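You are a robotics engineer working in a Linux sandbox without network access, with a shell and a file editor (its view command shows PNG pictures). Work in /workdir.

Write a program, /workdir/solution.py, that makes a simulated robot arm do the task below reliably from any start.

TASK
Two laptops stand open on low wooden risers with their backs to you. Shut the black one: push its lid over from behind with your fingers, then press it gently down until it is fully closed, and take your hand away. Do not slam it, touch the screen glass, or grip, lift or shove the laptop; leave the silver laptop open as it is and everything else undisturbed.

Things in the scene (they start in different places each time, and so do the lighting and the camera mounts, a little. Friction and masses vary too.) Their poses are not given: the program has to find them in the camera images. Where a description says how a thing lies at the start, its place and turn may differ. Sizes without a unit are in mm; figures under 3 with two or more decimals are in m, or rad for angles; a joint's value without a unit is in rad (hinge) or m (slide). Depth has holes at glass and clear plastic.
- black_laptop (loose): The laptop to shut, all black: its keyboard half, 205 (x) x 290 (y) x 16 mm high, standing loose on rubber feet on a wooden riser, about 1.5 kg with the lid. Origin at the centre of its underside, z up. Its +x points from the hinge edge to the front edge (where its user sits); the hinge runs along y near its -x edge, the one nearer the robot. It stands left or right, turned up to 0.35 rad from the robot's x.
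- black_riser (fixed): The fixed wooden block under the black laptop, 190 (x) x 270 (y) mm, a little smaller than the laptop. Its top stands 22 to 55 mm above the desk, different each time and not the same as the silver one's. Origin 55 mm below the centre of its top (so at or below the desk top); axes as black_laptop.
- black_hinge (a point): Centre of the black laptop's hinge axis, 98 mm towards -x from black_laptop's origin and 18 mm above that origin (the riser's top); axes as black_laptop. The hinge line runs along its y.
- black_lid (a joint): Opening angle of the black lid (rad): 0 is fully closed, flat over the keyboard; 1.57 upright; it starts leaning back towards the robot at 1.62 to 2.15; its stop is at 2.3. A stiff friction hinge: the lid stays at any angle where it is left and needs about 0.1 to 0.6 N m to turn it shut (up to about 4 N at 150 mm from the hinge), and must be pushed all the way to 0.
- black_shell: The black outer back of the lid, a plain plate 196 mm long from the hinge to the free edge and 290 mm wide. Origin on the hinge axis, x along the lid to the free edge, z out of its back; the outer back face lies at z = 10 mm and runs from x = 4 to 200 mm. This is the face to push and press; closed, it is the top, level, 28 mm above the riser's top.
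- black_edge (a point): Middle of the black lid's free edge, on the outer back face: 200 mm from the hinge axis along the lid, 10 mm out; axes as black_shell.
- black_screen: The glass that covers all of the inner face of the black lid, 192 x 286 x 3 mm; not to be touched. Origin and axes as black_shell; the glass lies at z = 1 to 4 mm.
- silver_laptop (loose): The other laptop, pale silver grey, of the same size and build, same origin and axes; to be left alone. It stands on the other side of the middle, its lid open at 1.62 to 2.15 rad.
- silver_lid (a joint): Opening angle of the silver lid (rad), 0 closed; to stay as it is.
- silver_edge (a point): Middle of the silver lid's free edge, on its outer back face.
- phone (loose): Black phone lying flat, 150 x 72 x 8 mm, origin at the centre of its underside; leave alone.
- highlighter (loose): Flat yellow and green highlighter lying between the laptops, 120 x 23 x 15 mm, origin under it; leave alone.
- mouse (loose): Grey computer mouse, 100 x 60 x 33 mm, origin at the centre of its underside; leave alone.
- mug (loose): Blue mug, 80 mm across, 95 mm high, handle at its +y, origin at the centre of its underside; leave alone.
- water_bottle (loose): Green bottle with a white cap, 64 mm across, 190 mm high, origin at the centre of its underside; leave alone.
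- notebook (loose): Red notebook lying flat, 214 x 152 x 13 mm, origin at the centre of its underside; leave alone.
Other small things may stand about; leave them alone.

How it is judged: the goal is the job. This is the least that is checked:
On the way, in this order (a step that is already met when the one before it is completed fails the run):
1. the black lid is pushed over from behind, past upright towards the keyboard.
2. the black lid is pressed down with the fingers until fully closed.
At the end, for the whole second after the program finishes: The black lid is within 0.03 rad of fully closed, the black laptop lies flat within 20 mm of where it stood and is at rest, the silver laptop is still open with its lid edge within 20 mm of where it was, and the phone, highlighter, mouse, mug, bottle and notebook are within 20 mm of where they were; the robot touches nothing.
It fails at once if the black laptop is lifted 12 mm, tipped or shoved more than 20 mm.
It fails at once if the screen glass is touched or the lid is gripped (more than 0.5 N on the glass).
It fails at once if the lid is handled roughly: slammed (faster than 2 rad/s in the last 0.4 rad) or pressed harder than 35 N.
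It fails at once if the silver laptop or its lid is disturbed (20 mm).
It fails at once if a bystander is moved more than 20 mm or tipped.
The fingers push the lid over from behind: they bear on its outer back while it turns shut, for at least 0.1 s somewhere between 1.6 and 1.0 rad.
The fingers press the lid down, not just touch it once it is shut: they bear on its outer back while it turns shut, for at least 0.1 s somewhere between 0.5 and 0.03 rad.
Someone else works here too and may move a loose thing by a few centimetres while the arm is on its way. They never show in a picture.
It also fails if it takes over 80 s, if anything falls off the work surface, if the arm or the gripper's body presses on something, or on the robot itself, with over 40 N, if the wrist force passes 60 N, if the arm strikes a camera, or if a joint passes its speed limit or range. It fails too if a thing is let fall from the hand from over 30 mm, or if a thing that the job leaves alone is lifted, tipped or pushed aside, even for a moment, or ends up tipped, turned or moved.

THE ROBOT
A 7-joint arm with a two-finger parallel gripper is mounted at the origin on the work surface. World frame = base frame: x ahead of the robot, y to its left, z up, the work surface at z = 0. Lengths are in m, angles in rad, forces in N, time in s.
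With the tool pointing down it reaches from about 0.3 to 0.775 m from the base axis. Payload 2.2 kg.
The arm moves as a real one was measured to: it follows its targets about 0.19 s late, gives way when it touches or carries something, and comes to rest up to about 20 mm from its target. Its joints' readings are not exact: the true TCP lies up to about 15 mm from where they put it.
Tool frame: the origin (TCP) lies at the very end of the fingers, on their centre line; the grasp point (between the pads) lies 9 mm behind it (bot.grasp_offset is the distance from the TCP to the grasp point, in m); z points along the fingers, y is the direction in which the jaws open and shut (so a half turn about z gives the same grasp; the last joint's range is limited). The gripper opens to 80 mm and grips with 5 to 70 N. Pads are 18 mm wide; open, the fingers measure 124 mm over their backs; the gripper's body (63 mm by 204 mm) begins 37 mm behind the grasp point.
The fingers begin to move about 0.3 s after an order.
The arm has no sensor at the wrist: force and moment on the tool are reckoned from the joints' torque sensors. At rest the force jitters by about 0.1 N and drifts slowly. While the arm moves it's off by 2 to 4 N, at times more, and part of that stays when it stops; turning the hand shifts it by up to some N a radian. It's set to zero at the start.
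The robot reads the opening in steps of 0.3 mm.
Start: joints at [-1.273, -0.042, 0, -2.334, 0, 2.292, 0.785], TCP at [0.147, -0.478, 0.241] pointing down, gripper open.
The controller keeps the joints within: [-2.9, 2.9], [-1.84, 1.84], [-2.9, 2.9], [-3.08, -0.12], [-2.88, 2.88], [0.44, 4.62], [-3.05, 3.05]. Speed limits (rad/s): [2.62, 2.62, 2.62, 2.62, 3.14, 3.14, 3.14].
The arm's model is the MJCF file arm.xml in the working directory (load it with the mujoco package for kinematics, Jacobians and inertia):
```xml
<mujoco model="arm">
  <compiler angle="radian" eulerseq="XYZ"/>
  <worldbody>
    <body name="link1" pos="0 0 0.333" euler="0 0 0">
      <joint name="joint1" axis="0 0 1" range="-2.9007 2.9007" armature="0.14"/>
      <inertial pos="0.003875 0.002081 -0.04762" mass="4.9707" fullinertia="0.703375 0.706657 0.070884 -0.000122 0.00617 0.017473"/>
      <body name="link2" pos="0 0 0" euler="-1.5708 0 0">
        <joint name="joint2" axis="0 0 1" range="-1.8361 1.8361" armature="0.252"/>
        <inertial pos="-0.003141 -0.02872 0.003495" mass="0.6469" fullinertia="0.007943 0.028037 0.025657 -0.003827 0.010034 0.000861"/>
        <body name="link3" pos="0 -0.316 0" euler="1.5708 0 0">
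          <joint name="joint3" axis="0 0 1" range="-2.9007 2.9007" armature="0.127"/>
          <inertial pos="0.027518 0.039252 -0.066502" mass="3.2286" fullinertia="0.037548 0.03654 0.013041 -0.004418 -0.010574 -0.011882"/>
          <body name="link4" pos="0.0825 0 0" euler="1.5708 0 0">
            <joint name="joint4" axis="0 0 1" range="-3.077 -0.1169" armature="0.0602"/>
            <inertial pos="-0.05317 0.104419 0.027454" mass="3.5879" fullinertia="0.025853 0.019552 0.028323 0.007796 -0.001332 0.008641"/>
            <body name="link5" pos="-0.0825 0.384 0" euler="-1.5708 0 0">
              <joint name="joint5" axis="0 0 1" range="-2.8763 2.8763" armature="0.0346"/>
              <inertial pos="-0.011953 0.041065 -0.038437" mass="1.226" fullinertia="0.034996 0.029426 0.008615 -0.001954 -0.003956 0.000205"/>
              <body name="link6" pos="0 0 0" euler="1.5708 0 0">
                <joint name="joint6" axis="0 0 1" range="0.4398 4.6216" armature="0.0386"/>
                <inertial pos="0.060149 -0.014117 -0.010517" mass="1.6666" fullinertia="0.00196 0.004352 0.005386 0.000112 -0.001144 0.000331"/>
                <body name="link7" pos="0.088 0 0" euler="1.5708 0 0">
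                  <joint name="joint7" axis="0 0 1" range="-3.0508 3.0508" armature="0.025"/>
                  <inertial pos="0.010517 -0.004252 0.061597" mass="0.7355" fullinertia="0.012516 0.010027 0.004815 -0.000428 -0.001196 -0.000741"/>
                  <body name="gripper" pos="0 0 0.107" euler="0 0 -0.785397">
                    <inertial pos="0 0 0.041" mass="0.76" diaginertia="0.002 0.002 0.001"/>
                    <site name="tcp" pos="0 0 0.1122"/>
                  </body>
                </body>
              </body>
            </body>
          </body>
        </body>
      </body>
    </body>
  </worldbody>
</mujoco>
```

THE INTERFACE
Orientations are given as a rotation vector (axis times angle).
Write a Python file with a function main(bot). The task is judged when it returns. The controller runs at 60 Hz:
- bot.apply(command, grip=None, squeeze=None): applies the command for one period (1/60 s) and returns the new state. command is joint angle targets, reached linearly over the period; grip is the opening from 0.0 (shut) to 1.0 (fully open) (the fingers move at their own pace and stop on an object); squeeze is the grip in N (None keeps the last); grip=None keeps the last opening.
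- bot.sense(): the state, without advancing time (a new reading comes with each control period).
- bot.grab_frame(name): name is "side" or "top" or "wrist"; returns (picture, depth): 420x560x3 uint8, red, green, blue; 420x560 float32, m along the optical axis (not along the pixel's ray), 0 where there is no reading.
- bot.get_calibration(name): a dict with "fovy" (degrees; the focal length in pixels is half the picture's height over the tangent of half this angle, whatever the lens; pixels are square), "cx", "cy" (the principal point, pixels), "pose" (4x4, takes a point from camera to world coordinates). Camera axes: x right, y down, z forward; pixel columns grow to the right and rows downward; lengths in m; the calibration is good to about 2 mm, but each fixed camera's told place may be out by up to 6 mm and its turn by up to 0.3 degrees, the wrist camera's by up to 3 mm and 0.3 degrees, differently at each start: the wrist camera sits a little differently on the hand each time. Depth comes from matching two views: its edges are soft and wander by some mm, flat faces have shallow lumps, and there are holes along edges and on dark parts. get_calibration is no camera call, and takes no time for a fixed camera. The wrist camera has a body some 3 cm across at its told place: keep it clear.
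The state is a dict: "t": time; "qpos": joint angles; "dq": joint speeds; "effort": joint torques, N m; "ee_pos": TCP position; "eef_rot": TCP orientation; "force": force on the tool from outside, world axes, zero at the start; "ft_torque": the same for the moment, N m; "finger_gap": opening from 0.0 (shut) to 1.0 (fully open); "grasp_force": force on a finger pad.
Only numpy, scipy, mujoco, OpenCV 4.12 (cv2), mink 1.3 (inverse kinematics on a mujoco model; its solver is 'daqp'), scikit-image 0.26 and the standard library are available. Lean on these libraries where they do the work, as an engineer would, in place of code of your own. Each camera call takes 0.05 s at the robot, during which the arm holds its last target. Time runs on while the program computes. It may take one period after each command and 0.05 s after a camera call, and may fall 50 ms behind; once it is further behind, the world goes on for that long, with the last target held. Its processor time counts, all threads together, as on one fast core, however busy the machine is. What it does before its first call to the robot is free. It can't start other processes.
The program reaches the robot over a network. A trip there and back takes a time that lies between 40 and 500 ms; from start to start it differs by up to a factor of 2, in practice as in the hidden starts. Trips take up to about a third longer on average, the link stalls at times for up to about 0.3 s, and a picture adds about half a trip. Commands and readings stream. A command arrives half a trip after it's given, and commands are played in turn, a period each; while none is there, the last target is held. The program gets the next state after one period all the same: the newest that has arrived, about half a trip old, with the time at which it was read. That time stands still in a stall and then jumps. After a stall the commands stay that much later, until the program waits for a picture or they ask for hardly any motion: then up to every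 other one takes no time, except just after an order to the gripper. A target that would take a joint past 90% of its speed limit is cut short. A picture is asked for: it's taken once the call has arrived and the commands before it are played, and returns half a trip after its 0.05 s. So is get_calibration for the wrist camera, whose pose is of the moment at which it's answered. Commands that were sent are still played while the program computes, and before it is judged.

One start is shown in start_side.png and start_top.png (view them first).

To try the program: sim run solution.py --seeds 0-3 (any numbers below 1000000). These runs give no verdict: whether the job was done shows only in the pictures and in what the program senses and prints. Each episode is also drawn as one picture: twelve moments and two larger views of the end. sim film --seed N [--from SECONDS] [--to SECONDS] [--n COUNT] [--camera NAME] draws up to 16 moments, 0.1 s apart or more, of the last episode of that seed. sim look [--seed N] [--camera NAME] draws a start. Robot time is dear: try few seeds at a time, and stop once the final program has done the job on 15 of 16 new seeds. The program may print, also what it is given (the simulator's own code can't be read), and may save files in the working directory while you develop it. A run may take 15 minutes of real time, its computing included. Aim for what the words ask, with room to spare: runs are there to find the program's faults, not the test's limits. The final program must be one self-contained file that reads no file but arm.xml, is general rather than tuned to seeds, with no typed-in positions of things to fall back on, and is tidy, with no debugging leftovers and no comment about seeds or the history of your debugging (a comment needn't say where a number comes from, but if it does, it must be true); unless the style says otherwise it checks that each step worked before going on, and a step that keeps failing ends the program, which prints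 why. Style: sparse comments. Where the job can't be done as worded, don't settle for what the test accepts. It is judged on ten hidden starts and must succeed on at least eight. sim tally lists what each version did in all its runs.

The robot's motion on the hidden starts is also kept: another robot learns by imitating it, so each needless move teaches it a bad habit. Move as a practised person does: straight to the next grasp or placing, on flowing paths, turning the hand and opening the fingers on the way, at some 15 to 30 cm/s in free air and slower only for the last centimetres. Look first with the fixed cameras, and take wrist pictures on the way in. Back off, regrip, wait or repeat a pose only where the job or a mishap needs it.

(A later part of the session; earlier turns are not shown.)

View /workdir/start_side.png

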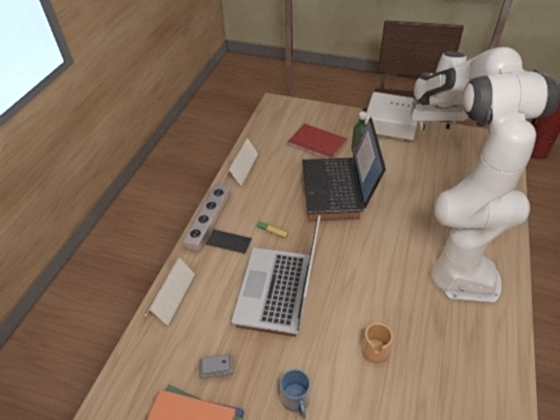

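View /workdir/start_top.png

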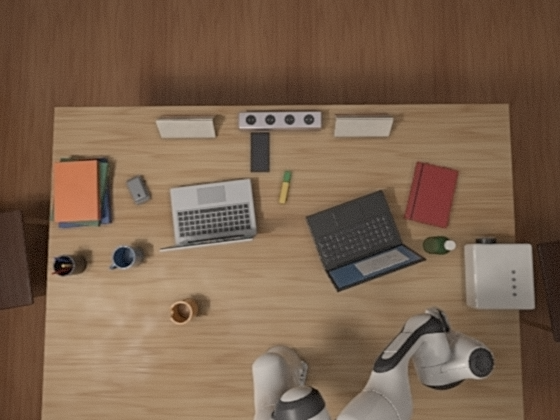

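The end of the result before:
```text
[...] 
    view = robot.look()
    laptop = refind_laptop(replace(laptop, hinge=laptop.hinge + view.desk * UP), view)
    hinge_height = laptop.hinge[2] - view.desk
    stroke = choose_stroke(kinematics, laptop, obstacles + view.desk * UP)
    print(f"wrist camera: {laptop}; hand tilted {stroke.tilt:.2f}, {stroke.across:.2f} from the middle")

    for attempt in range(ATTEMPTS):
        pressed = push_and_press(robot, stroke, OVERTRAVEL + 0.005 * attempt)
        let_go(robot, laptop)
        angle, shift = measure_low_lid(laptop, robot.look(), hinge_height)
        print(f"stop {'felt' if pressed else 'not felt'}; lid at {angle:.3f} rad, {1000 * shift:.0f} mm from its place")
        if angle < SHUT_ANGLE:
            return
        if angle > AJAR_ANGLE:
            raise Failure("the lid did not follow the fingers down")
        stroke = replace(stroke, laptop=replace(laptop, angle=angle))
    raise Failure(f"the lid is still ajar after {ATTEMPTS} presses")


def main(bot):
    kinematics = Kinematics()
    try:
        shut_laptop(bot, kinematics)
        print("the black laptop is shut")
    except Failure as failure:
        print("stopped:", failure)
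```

```bash
cd /workdir; md5sum solution.py; sim run solution.py --seeds 5000-5007 --film | tee f1.txt
```

```text
48b45bbb1dfeeaa71490194fbf26a93e  solution.py
seed 5000: ran (12.98 s, 0.11 s of it while the program computed)
  peaks (forces smoothed over 0.04 s; joint_speed as a share of its limit): {'wrist_N': 13.11, 'joint_speed': 0.27}
  printed:
    fixed cameras: hinge [ 0.489 -0.199  0.065], yaw -0.33, lid 1.915
    wrist camera: hinge [ 0.481 -0.197  0.072], yaw -0.35, lid 1.887; hand tilted 0.38, 0.00 from the middle
    stop felt; lid at -0.000 rad, 1 mm from its place
    the black laptop is shut
seed 5001: ran (14.29 s, 0.1 s of it while the program computed)
  peaks (forces smoothed over 0.04 s; joint_speed as a share of its limit): {'wrist_N': 12.4, 'joint_speed': 0.26}
  printed:
    fixed cameras: hinge [0.512 0.242 0.048], yaw -0.35, lid 1.957
    wrist camera: hinge [0.513 0.243 0.055], yaw -0.35, lid 1.933; hand tilted 0.53, 0.00 from the middle
    stop felt; lid at -0.000 rad, 2 mm from its place
    the black laptop is shut
seed 5002: ran (15.31 s, 0.1 s of it while the program computed)
  peaks (forces smoothed over 0.04 s; joint_speed as a share of its limit): {'wrist_N': 13.24, 'joint_speed': 0.29}
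  printed:
    fixed cameras: hinge [0.435 0.303 0.067], yaw -0.20, lid 1.989
    wrist camera: hinge [0.432 0.297 0.073], yaw -0.20, lid 1.988; hand tilted 0.60, 0.00 from the middle
    stop felt; lid at 0.000 rad, 4 mm from its place
    the black laptop is shut
seed 5003: ran (13.47 s, 0.09 s of it while the program computed)
  peaks (forces smoothed over 0.04 s; joint_speed as a share of its limit): {'wrist_N': 11.17, 'joint_speed': 0.29}
  printed:
    fixed cameras: hinge [0.468 0.232 0.056], yaw -0.16, lid 1.715
    wrist camera: hinge [0.477 0.234 0.065], yaw -0.16, lid 1.747; hand tilted 0.55, 0.00 from the middle
    stop felt; lid at 0.000 rad, 6 mm from its place
    the black laptop is shut
seed 5004: ran (12.07 s, 0.1 s of it while the program computed)
  peaks (forces smoothed over 0.04 s; joint_speed as a share of its limit): {'wrist_N': 11.26, 'joint_speed': 0.31}
  printed:
    fixed cameras: hinge [ 0.402 -0.3    0.063], yaw -0.28, lid 2.005
    wrist camera: hinge [ 0.402 -0.303  0.072], yaw -0.30, lid 1.991; hand tilted 0.30, 0.03 from the middle
    stop felt; lid at -0.000 rad, 2 mm from its place
    the black laptop is shut
seed 5005: ran (12.33 s, 0.1 s of it while the program computed)
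  peaks (forces smoothed over 0.04 s; joint_speed as a share of its limit): {'wrist_N': 11.3, 'joint_speed': 0.29}
  printed:
    fixed cameras: hinge [ 0.503 -0.252  0.048], yaw 0.05, lid 2.127
    wrist camera: hinge [ 0.51  -0.256  0.058], yaw 0.04, lid 2.126; hand tilted 0.45, 0.00 from the middle
    stop felt; lid at -0.000 rad, 4 mm from its place
    the black laptop is shut
seed 5006: ran (15.87 s, 0.11 s of it while the program computed)
  peaks (forces smoothed over 0.04 s; joint_speed as a share of its limit): {'wrist_N': 12.08, 'joint_speed': 0.28}
  printed:
    fixed cameras: hinge [0.462 0.342 0.062], yaw -0.25, lid 1.923
    wrist camera: hinge [0.469 0.337 0.074], yaw -0.25, lid 1.941; hand tilted 0.60, 0.00 from the middle
    stop felt; lid at -0.001 rad, 4 mm from its place
    the black laptop is shut
seed 5007: ran (13.21 s, 0.1 s of it while the program computed)
  peaks (forces smoothed over 0.04 s; joint_speed as a share of its limit): {'wrist_N': 15.12, 'joint_speed': 0.3}
  printed:
    fixed cameras: hinge [ 0.395 -0.229  0.043], yaw 0.03, lid 1.760
    wrist camera: hinge [ 0.396 -0.23   0.051], yaw 0.03, lid 1.728; hand tilted 0.53, 0.00 from the middle
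    stop felt; lid at 0.000 rad, 4 mm from its place
    the black laptop is shut
seed 5000 drawn, picture: /workdir/pics/film_34_5000.png
seed 5001 drawn, picture: /workdir/pics/film_34_5001.png
seed 5002 drawn, picture: /workdir/pics/film_34_5002.png
seed 5003 drawn, picture: /workdir/pics/film_34_5003.png
seed 5004 drawn, picture: /workdir/pics/film_34_5004.png
seed 5005 drawn, picture: /workdir/pics/film_34_5005.png
seed 5006 drawn, picture: /workdir/pics/film_34_5006.png
seed 5007 drawn, picture: /workdir/pics/film_34_5007.png
8 run
```

```bash
cd /workdir; sim run solution.py --seeds 5008-5015 --film | tee f2.txt
for i in $(seq 5000 5015); do sim look --seed $i --camera top; done > looks.txt
python - <<'E'
import cv2,numpy as np,glob
L=[l.split()[-1] for l in open('looks.txt')];r=[]
for i,l in zip(range(5000,5016),L):
    f=cv2.imread(glob.glob(f'pics/film_*_{i}.png')[0]);e=f[675:,600:];a=cv2.resize(cv2.imread(l),(600,450))
    o=np.hstack([a[100:400,30:570],e[100:400,30:570]]);cv2.putText(o,str(i),(5,20),0,.7,(255,255,255),2);r.append(o)
for k in(0,1): cv2.imwrite(f'e{k}.png',np.vstack([np.hstack(r[i:i+2]) for i in range(8*k,8*k+8,2)]))
E
```

View /workdir/e0.png

View /workdir/e1.png

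```text
seed 5008: ran (12.99 s, 0.16 s of it while the program computed)
  peaks (forces smoothed over 0.04 s; joint_speed as a share of its limit): {'wrist_N': 14.14, 'joint_speed': 0.31}
  printed:
    fixed cameras: hinge [ 0.395 -0.325  0.067], yaw -0.21, lid 2.018
    wrist camera: hinge [ 0.403 -0.32   0.075], yaw -0.22, lid 2.012; hand tilted 0.30, 0.06 from the middle
    stop felt; lid at -0.000 rad, 1 mm from its place
    the black laptop is shut
seed 5009: ran (11.77 s, 0.15 s of it while the program computed)
  peaks (forces smoothed over 0.04 s; joint_speed as a share of its limit): {'wrist_N': 10.38, 'joint_speed': 0.28}
  printed:
    fixed cameras: hinge [ 0.468 -0.265  0.059], yaw -0.16, lid 1.801
    wrist camera: hinge [ 0.469 -0.264  0.07 ], yaw -0.16, lid 1.798; hand tilted 0.52, 0.00 from the middle
    stop felt; lid at -0.000 rad, 2 mm from its place
    the black laptop is shut
seed 5010: ran (12.97 s, 0.11 s of it while the program computed)
  peaks (forces smoothed over 0.04 s; joint_speed as a share of its limit): {'wrist_N': 13.22, 'joint_speed': 0.3}
  printed:
    fixed cameras: hinge [ 0.4   -0.276  0.063], yaw -0.30, lid 1.696
    wrist camera: hinge [ 0.395 -0.273  0.074], yaw -0.31, lid 1.692; hand tilted 0.49, 0.00 from the middle
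    stop felt; lid at 0.000 rad, 5 mm from its place
    the black laptop is shut
seed 5011: ran (14.86 s, 0.1 s of it while the program computed)
  peaks (forces smoothed over 0.04 s; joint_speed as a share of its limit): {'wrist_N': 12.66, 'joint_speed': 0.27}
  printed:
    fixed cameras: hinge [0.476 0.253 0.056], yaw -0.20, lid 2.064
    wrist camera: hinge [0.482 0.254 0.065], yaw -0.22, lid 2.073; hand tilted 0.53, 0.00 from the middle
    stop felt; lid at -0.000 rad, 4 mm from its place
    the black laptop is shut
seed 5012: ran (14.53 s, 0.11 s of it while the program computed)
  peaks (forces smoothed over 0.04 s; joint_speed as a share of its limit): {'wrist_N': 13.1, 'joint_speed': 0.25}
  printed:
    fixed cameras: hinge [0.505 0.287 0.048], yaw -0.03, lid 1.808
    wrist camera: hinge [0.509 0.284 0.054], yaw -0.04, lid 1.795; hand tilted 0.52, 0.00 from the middle
    stop felt; lid at 0.000 rad, 5 mm from its place
    the black laptop is shut
seed 5013: ran (14.9 s, 0.1 s of it while the program computed)
  peaks (forces smoothed over 0.04 s; joint_speed as a share of its limit): {'wrist_N': 11.42, 'joint_speed': 0.25}
  printed:
    fixed cameras: hinge [0.503 0.279 0.05 ], yaw -0.21, lid 2.143
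    wrist camera: hinge [0.501 0.282 0.06 ], yaw -0.21, lid 2.151; hand tilted 0.53, 0.00 from the middle
    stop felt; lid at 0.000 rad, 3 mm from its place
    the black laptop is shut
seed 5014: ran (15.52 s, 0.11 s of it while the program computed)
  peaks (forces smoothed over 0.04 s; joint_speed as a share of its limit): {'wrist_N': 11.68, 'joint_speed': 0.27}
  printed:
    fixed cameras: hinge [0.51  0.224 0.07 ], yaw -0.02, lid 1.991
    wrist camera: hinge [0.517 0.226 0.082], yaw -0.02, lid 1.989; hand tilted 0.53, 0.00 from the middle
    stop felt; lid at -0.000 rad, 4 mm from its place
    the black laptop is shut
seed 5015: ran (12.16 s, 0.11 s of it while the program computed)
  peaks (forces smoothed over 0.04 s; joint_speed as a share of its limit): {'wrist_N': 10.41, 'joint_speed': 0.28}
  printed:
    fixed cameras: hinge [ 0.47  -0.226  0.047], yaw -0.05, lid 1.855
    wrist camera: hinge [ 0.465 -0.227  0.059], yaw -0.06, lid 1.854; hand tilted 0.53, 0.00 from the middle
    stop felt; lid at -0.001 rad, 3 mm from its place
    the black laptop is shut
seed 5008 drawn, picture: /workdir/pics/film_42_5008.png
seed 5009 drawn, picture: /workdir/pics/film_42_5009.png
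seed 5010 drawn, picture: /workdir/pics/film_42_5010.png
seed 5011 drawn, picture: /workdir/pics/film_42_5011.png
seed 5012 drawn, picture: /workdir/pics/film_42_5012.png
seed 5013 drawn, picture: /workdir/pics/film_42_5013.png
seed 5014 drawn, picture: /workdir/pics/film_42_5014.png
seed 5015 drawn, picture: /workdir/pics/film_42_5015.png
8 run
```

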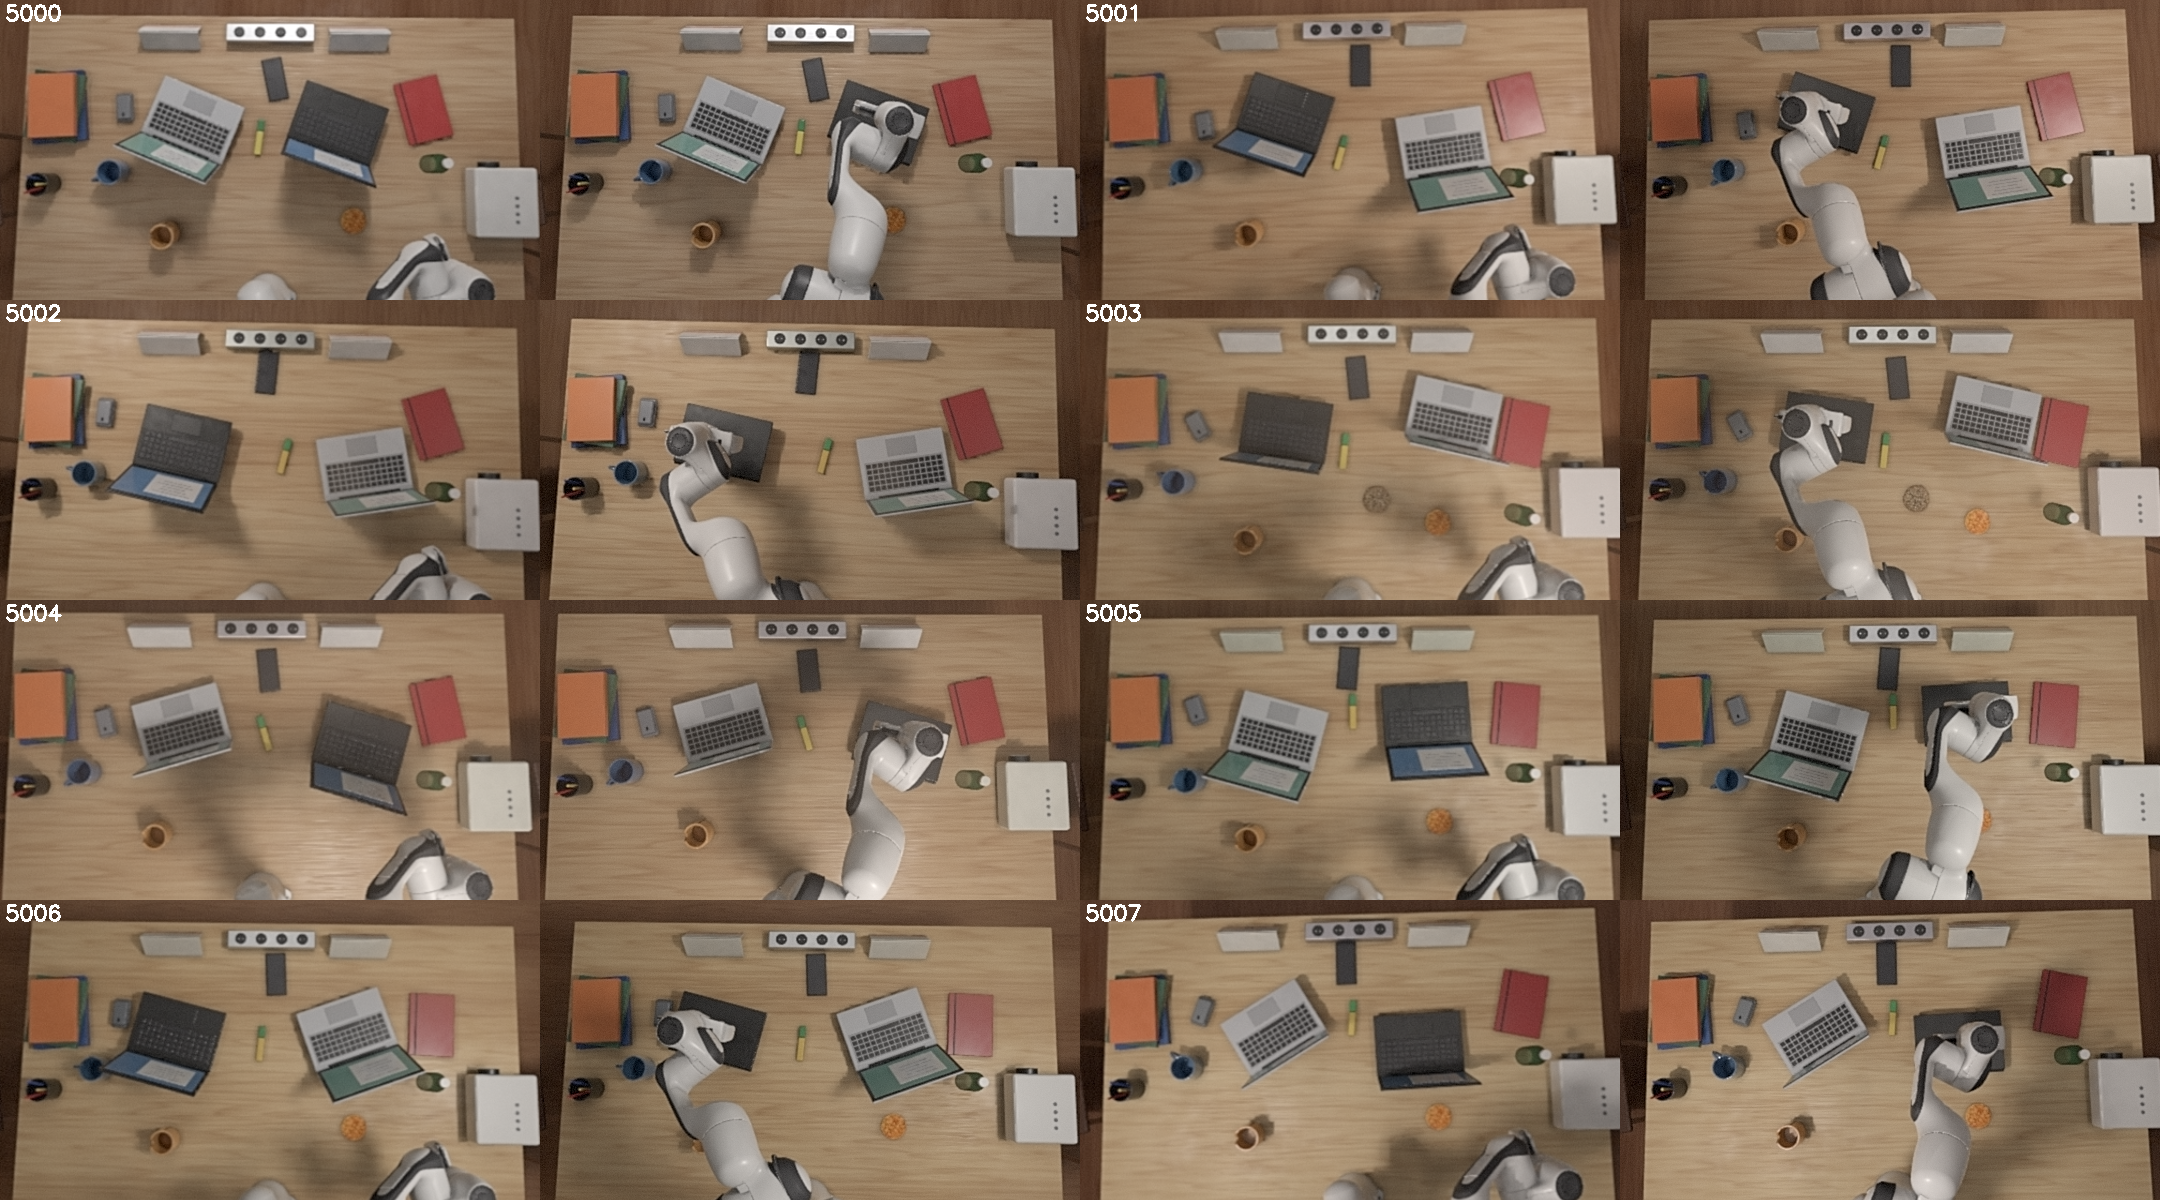

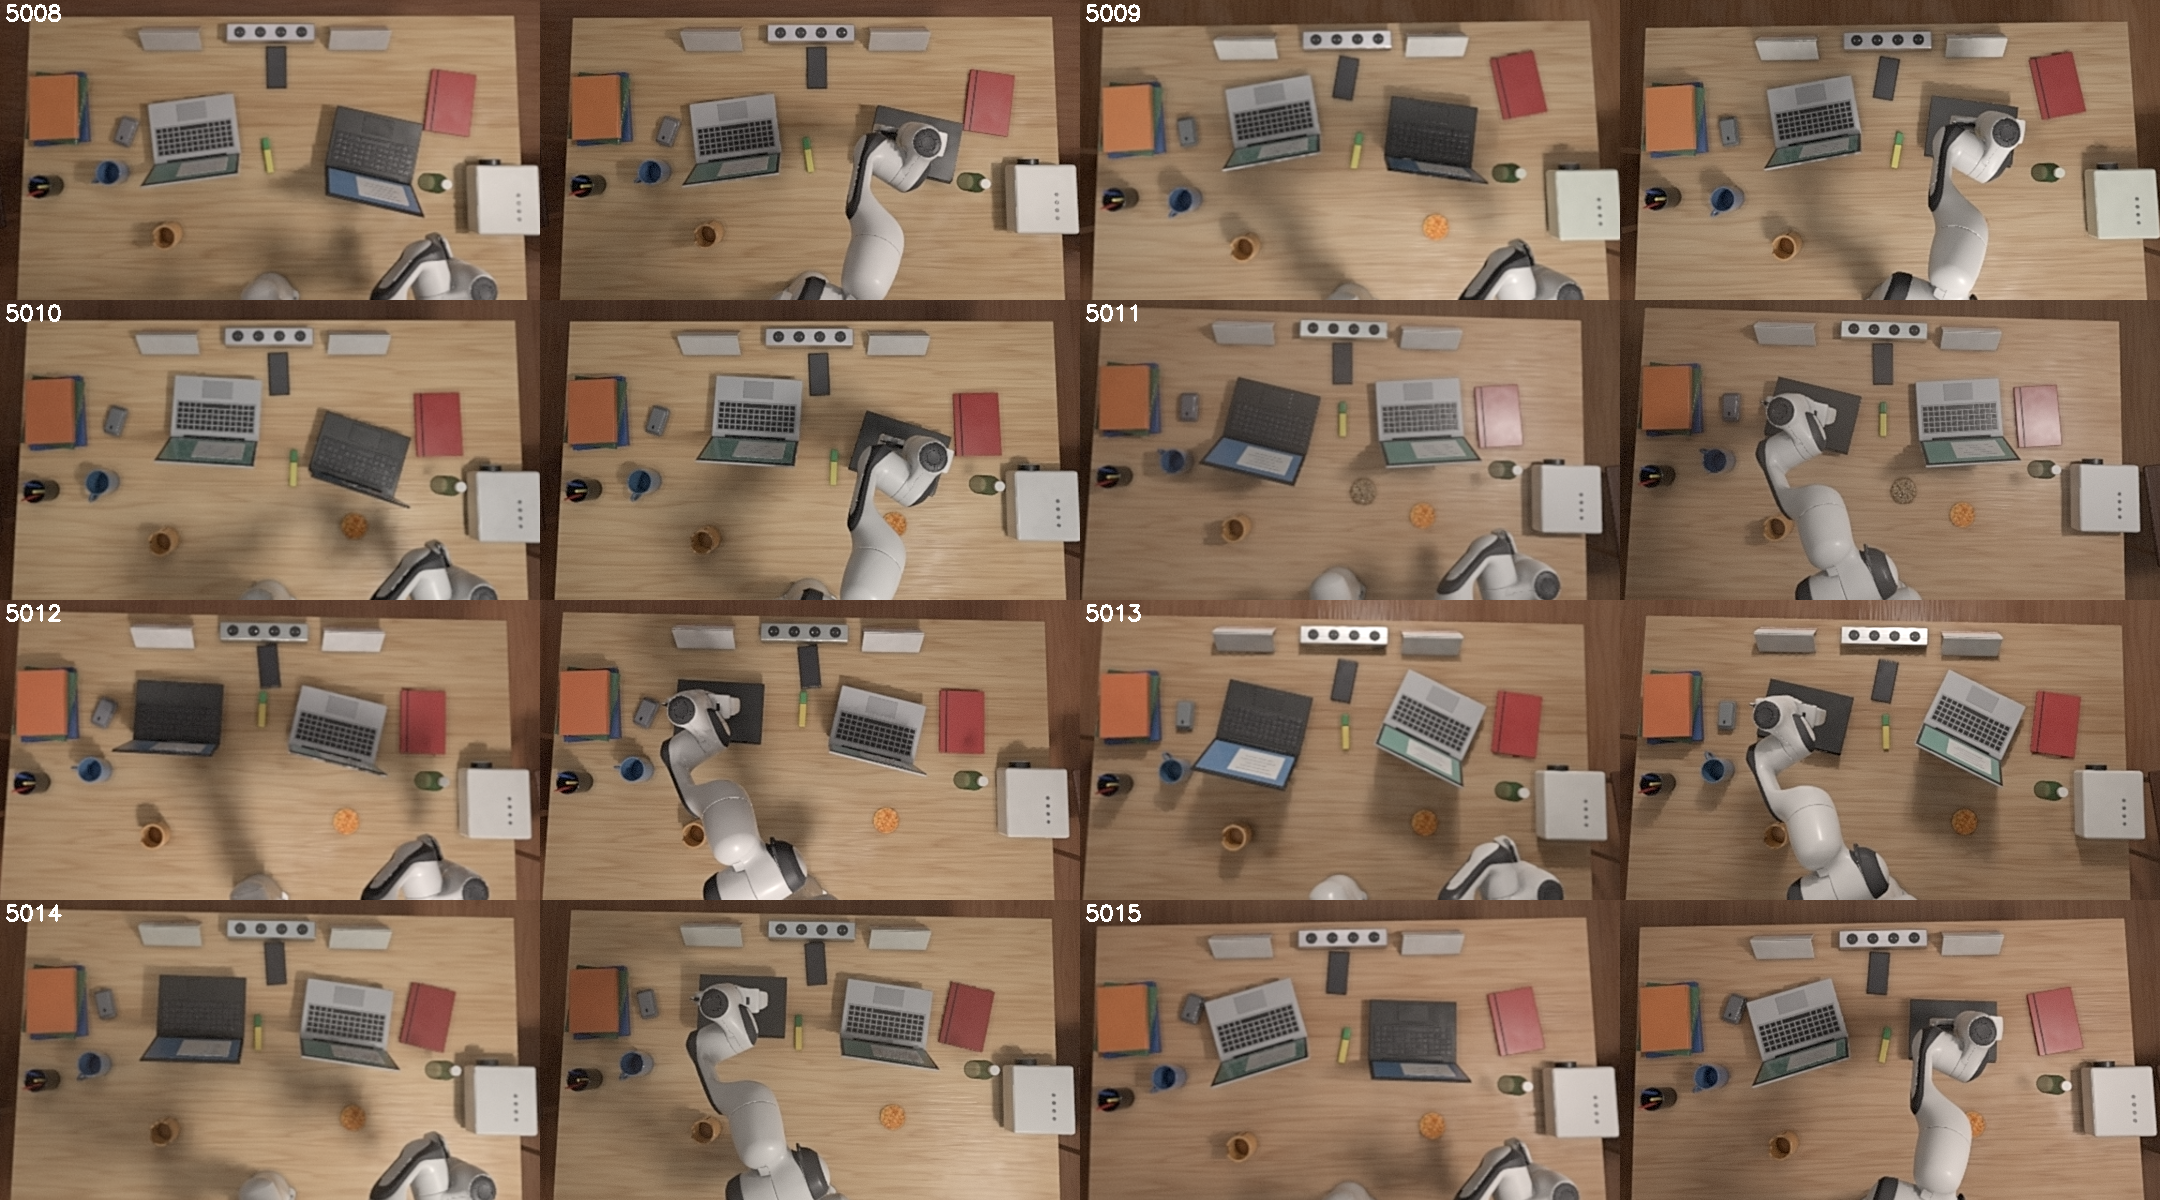

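```bash
cd /workdir; cp $(sim film --seed 5008 --from 4.6 --to 8.2 --n 12 --camera wrist | awk '{print $2}') w.png; sim tally; md5sum solution.py; mkdir -p scratch; mv cap.py viz.py per0.py kin0.py off*.py ana.py diff.py edit*.py t.py s2.py short.py tail_dev.py dev*.py *.txt data logs e0.png e1.png d.png top.png side.png scratch/; rm -rf __pycache__
```

View /workdir/w.png

```text
version 1, cap.py: 6 runs, on seeds 0-5; peak wrist force 0 N, highest fall 0 mm, largest shift of a thing to be left alone 0 mm
version 2, dev.py: 3 runs, on seeds 0-2; peak wrist force 17 N, highest fall 0 mm, largest shift of a thing to be left alone 0 mm
version 3, dev.py: 8 runs, on seeds 3-10; peak wrist force 13 N, highest fall 0 mm, largest shift of a thing to be left alone 0 mm
version 4, dev.py: 6 runs, on seeds 14-15,20,32-34; peak wrist force 15 N, highest fall 0 mm, largest shift of a thing to be left alone 0 mm
version 5, dev.py: 2 runs, on seeds 15,34; peak wrist force 12 N, highest fall 0 mm, largest shift of a thing to be left alone 0 mm
version 6, dev_retry.py: 1 runs, on seeds 24; peak wrist force 13 N, highest fall 0 mm, largest shift of a thing to be left alone 0 mm
version 7, solution.py as it stands: 16 runs, on seeds 5000-5015; peak wrist force 15 N, highest fall 0 mm, largest shift of a thing to be left alone 0 mm
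48b45bbb1dfeeaa71490194fbf26a93e  solution.py
```

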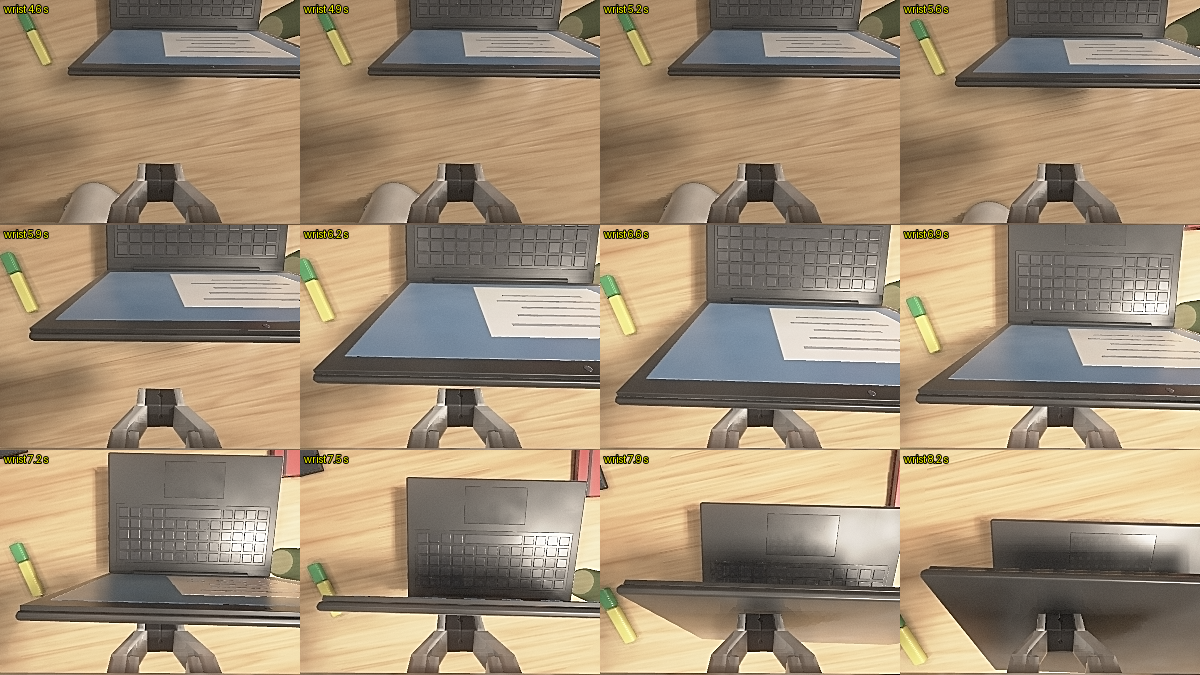

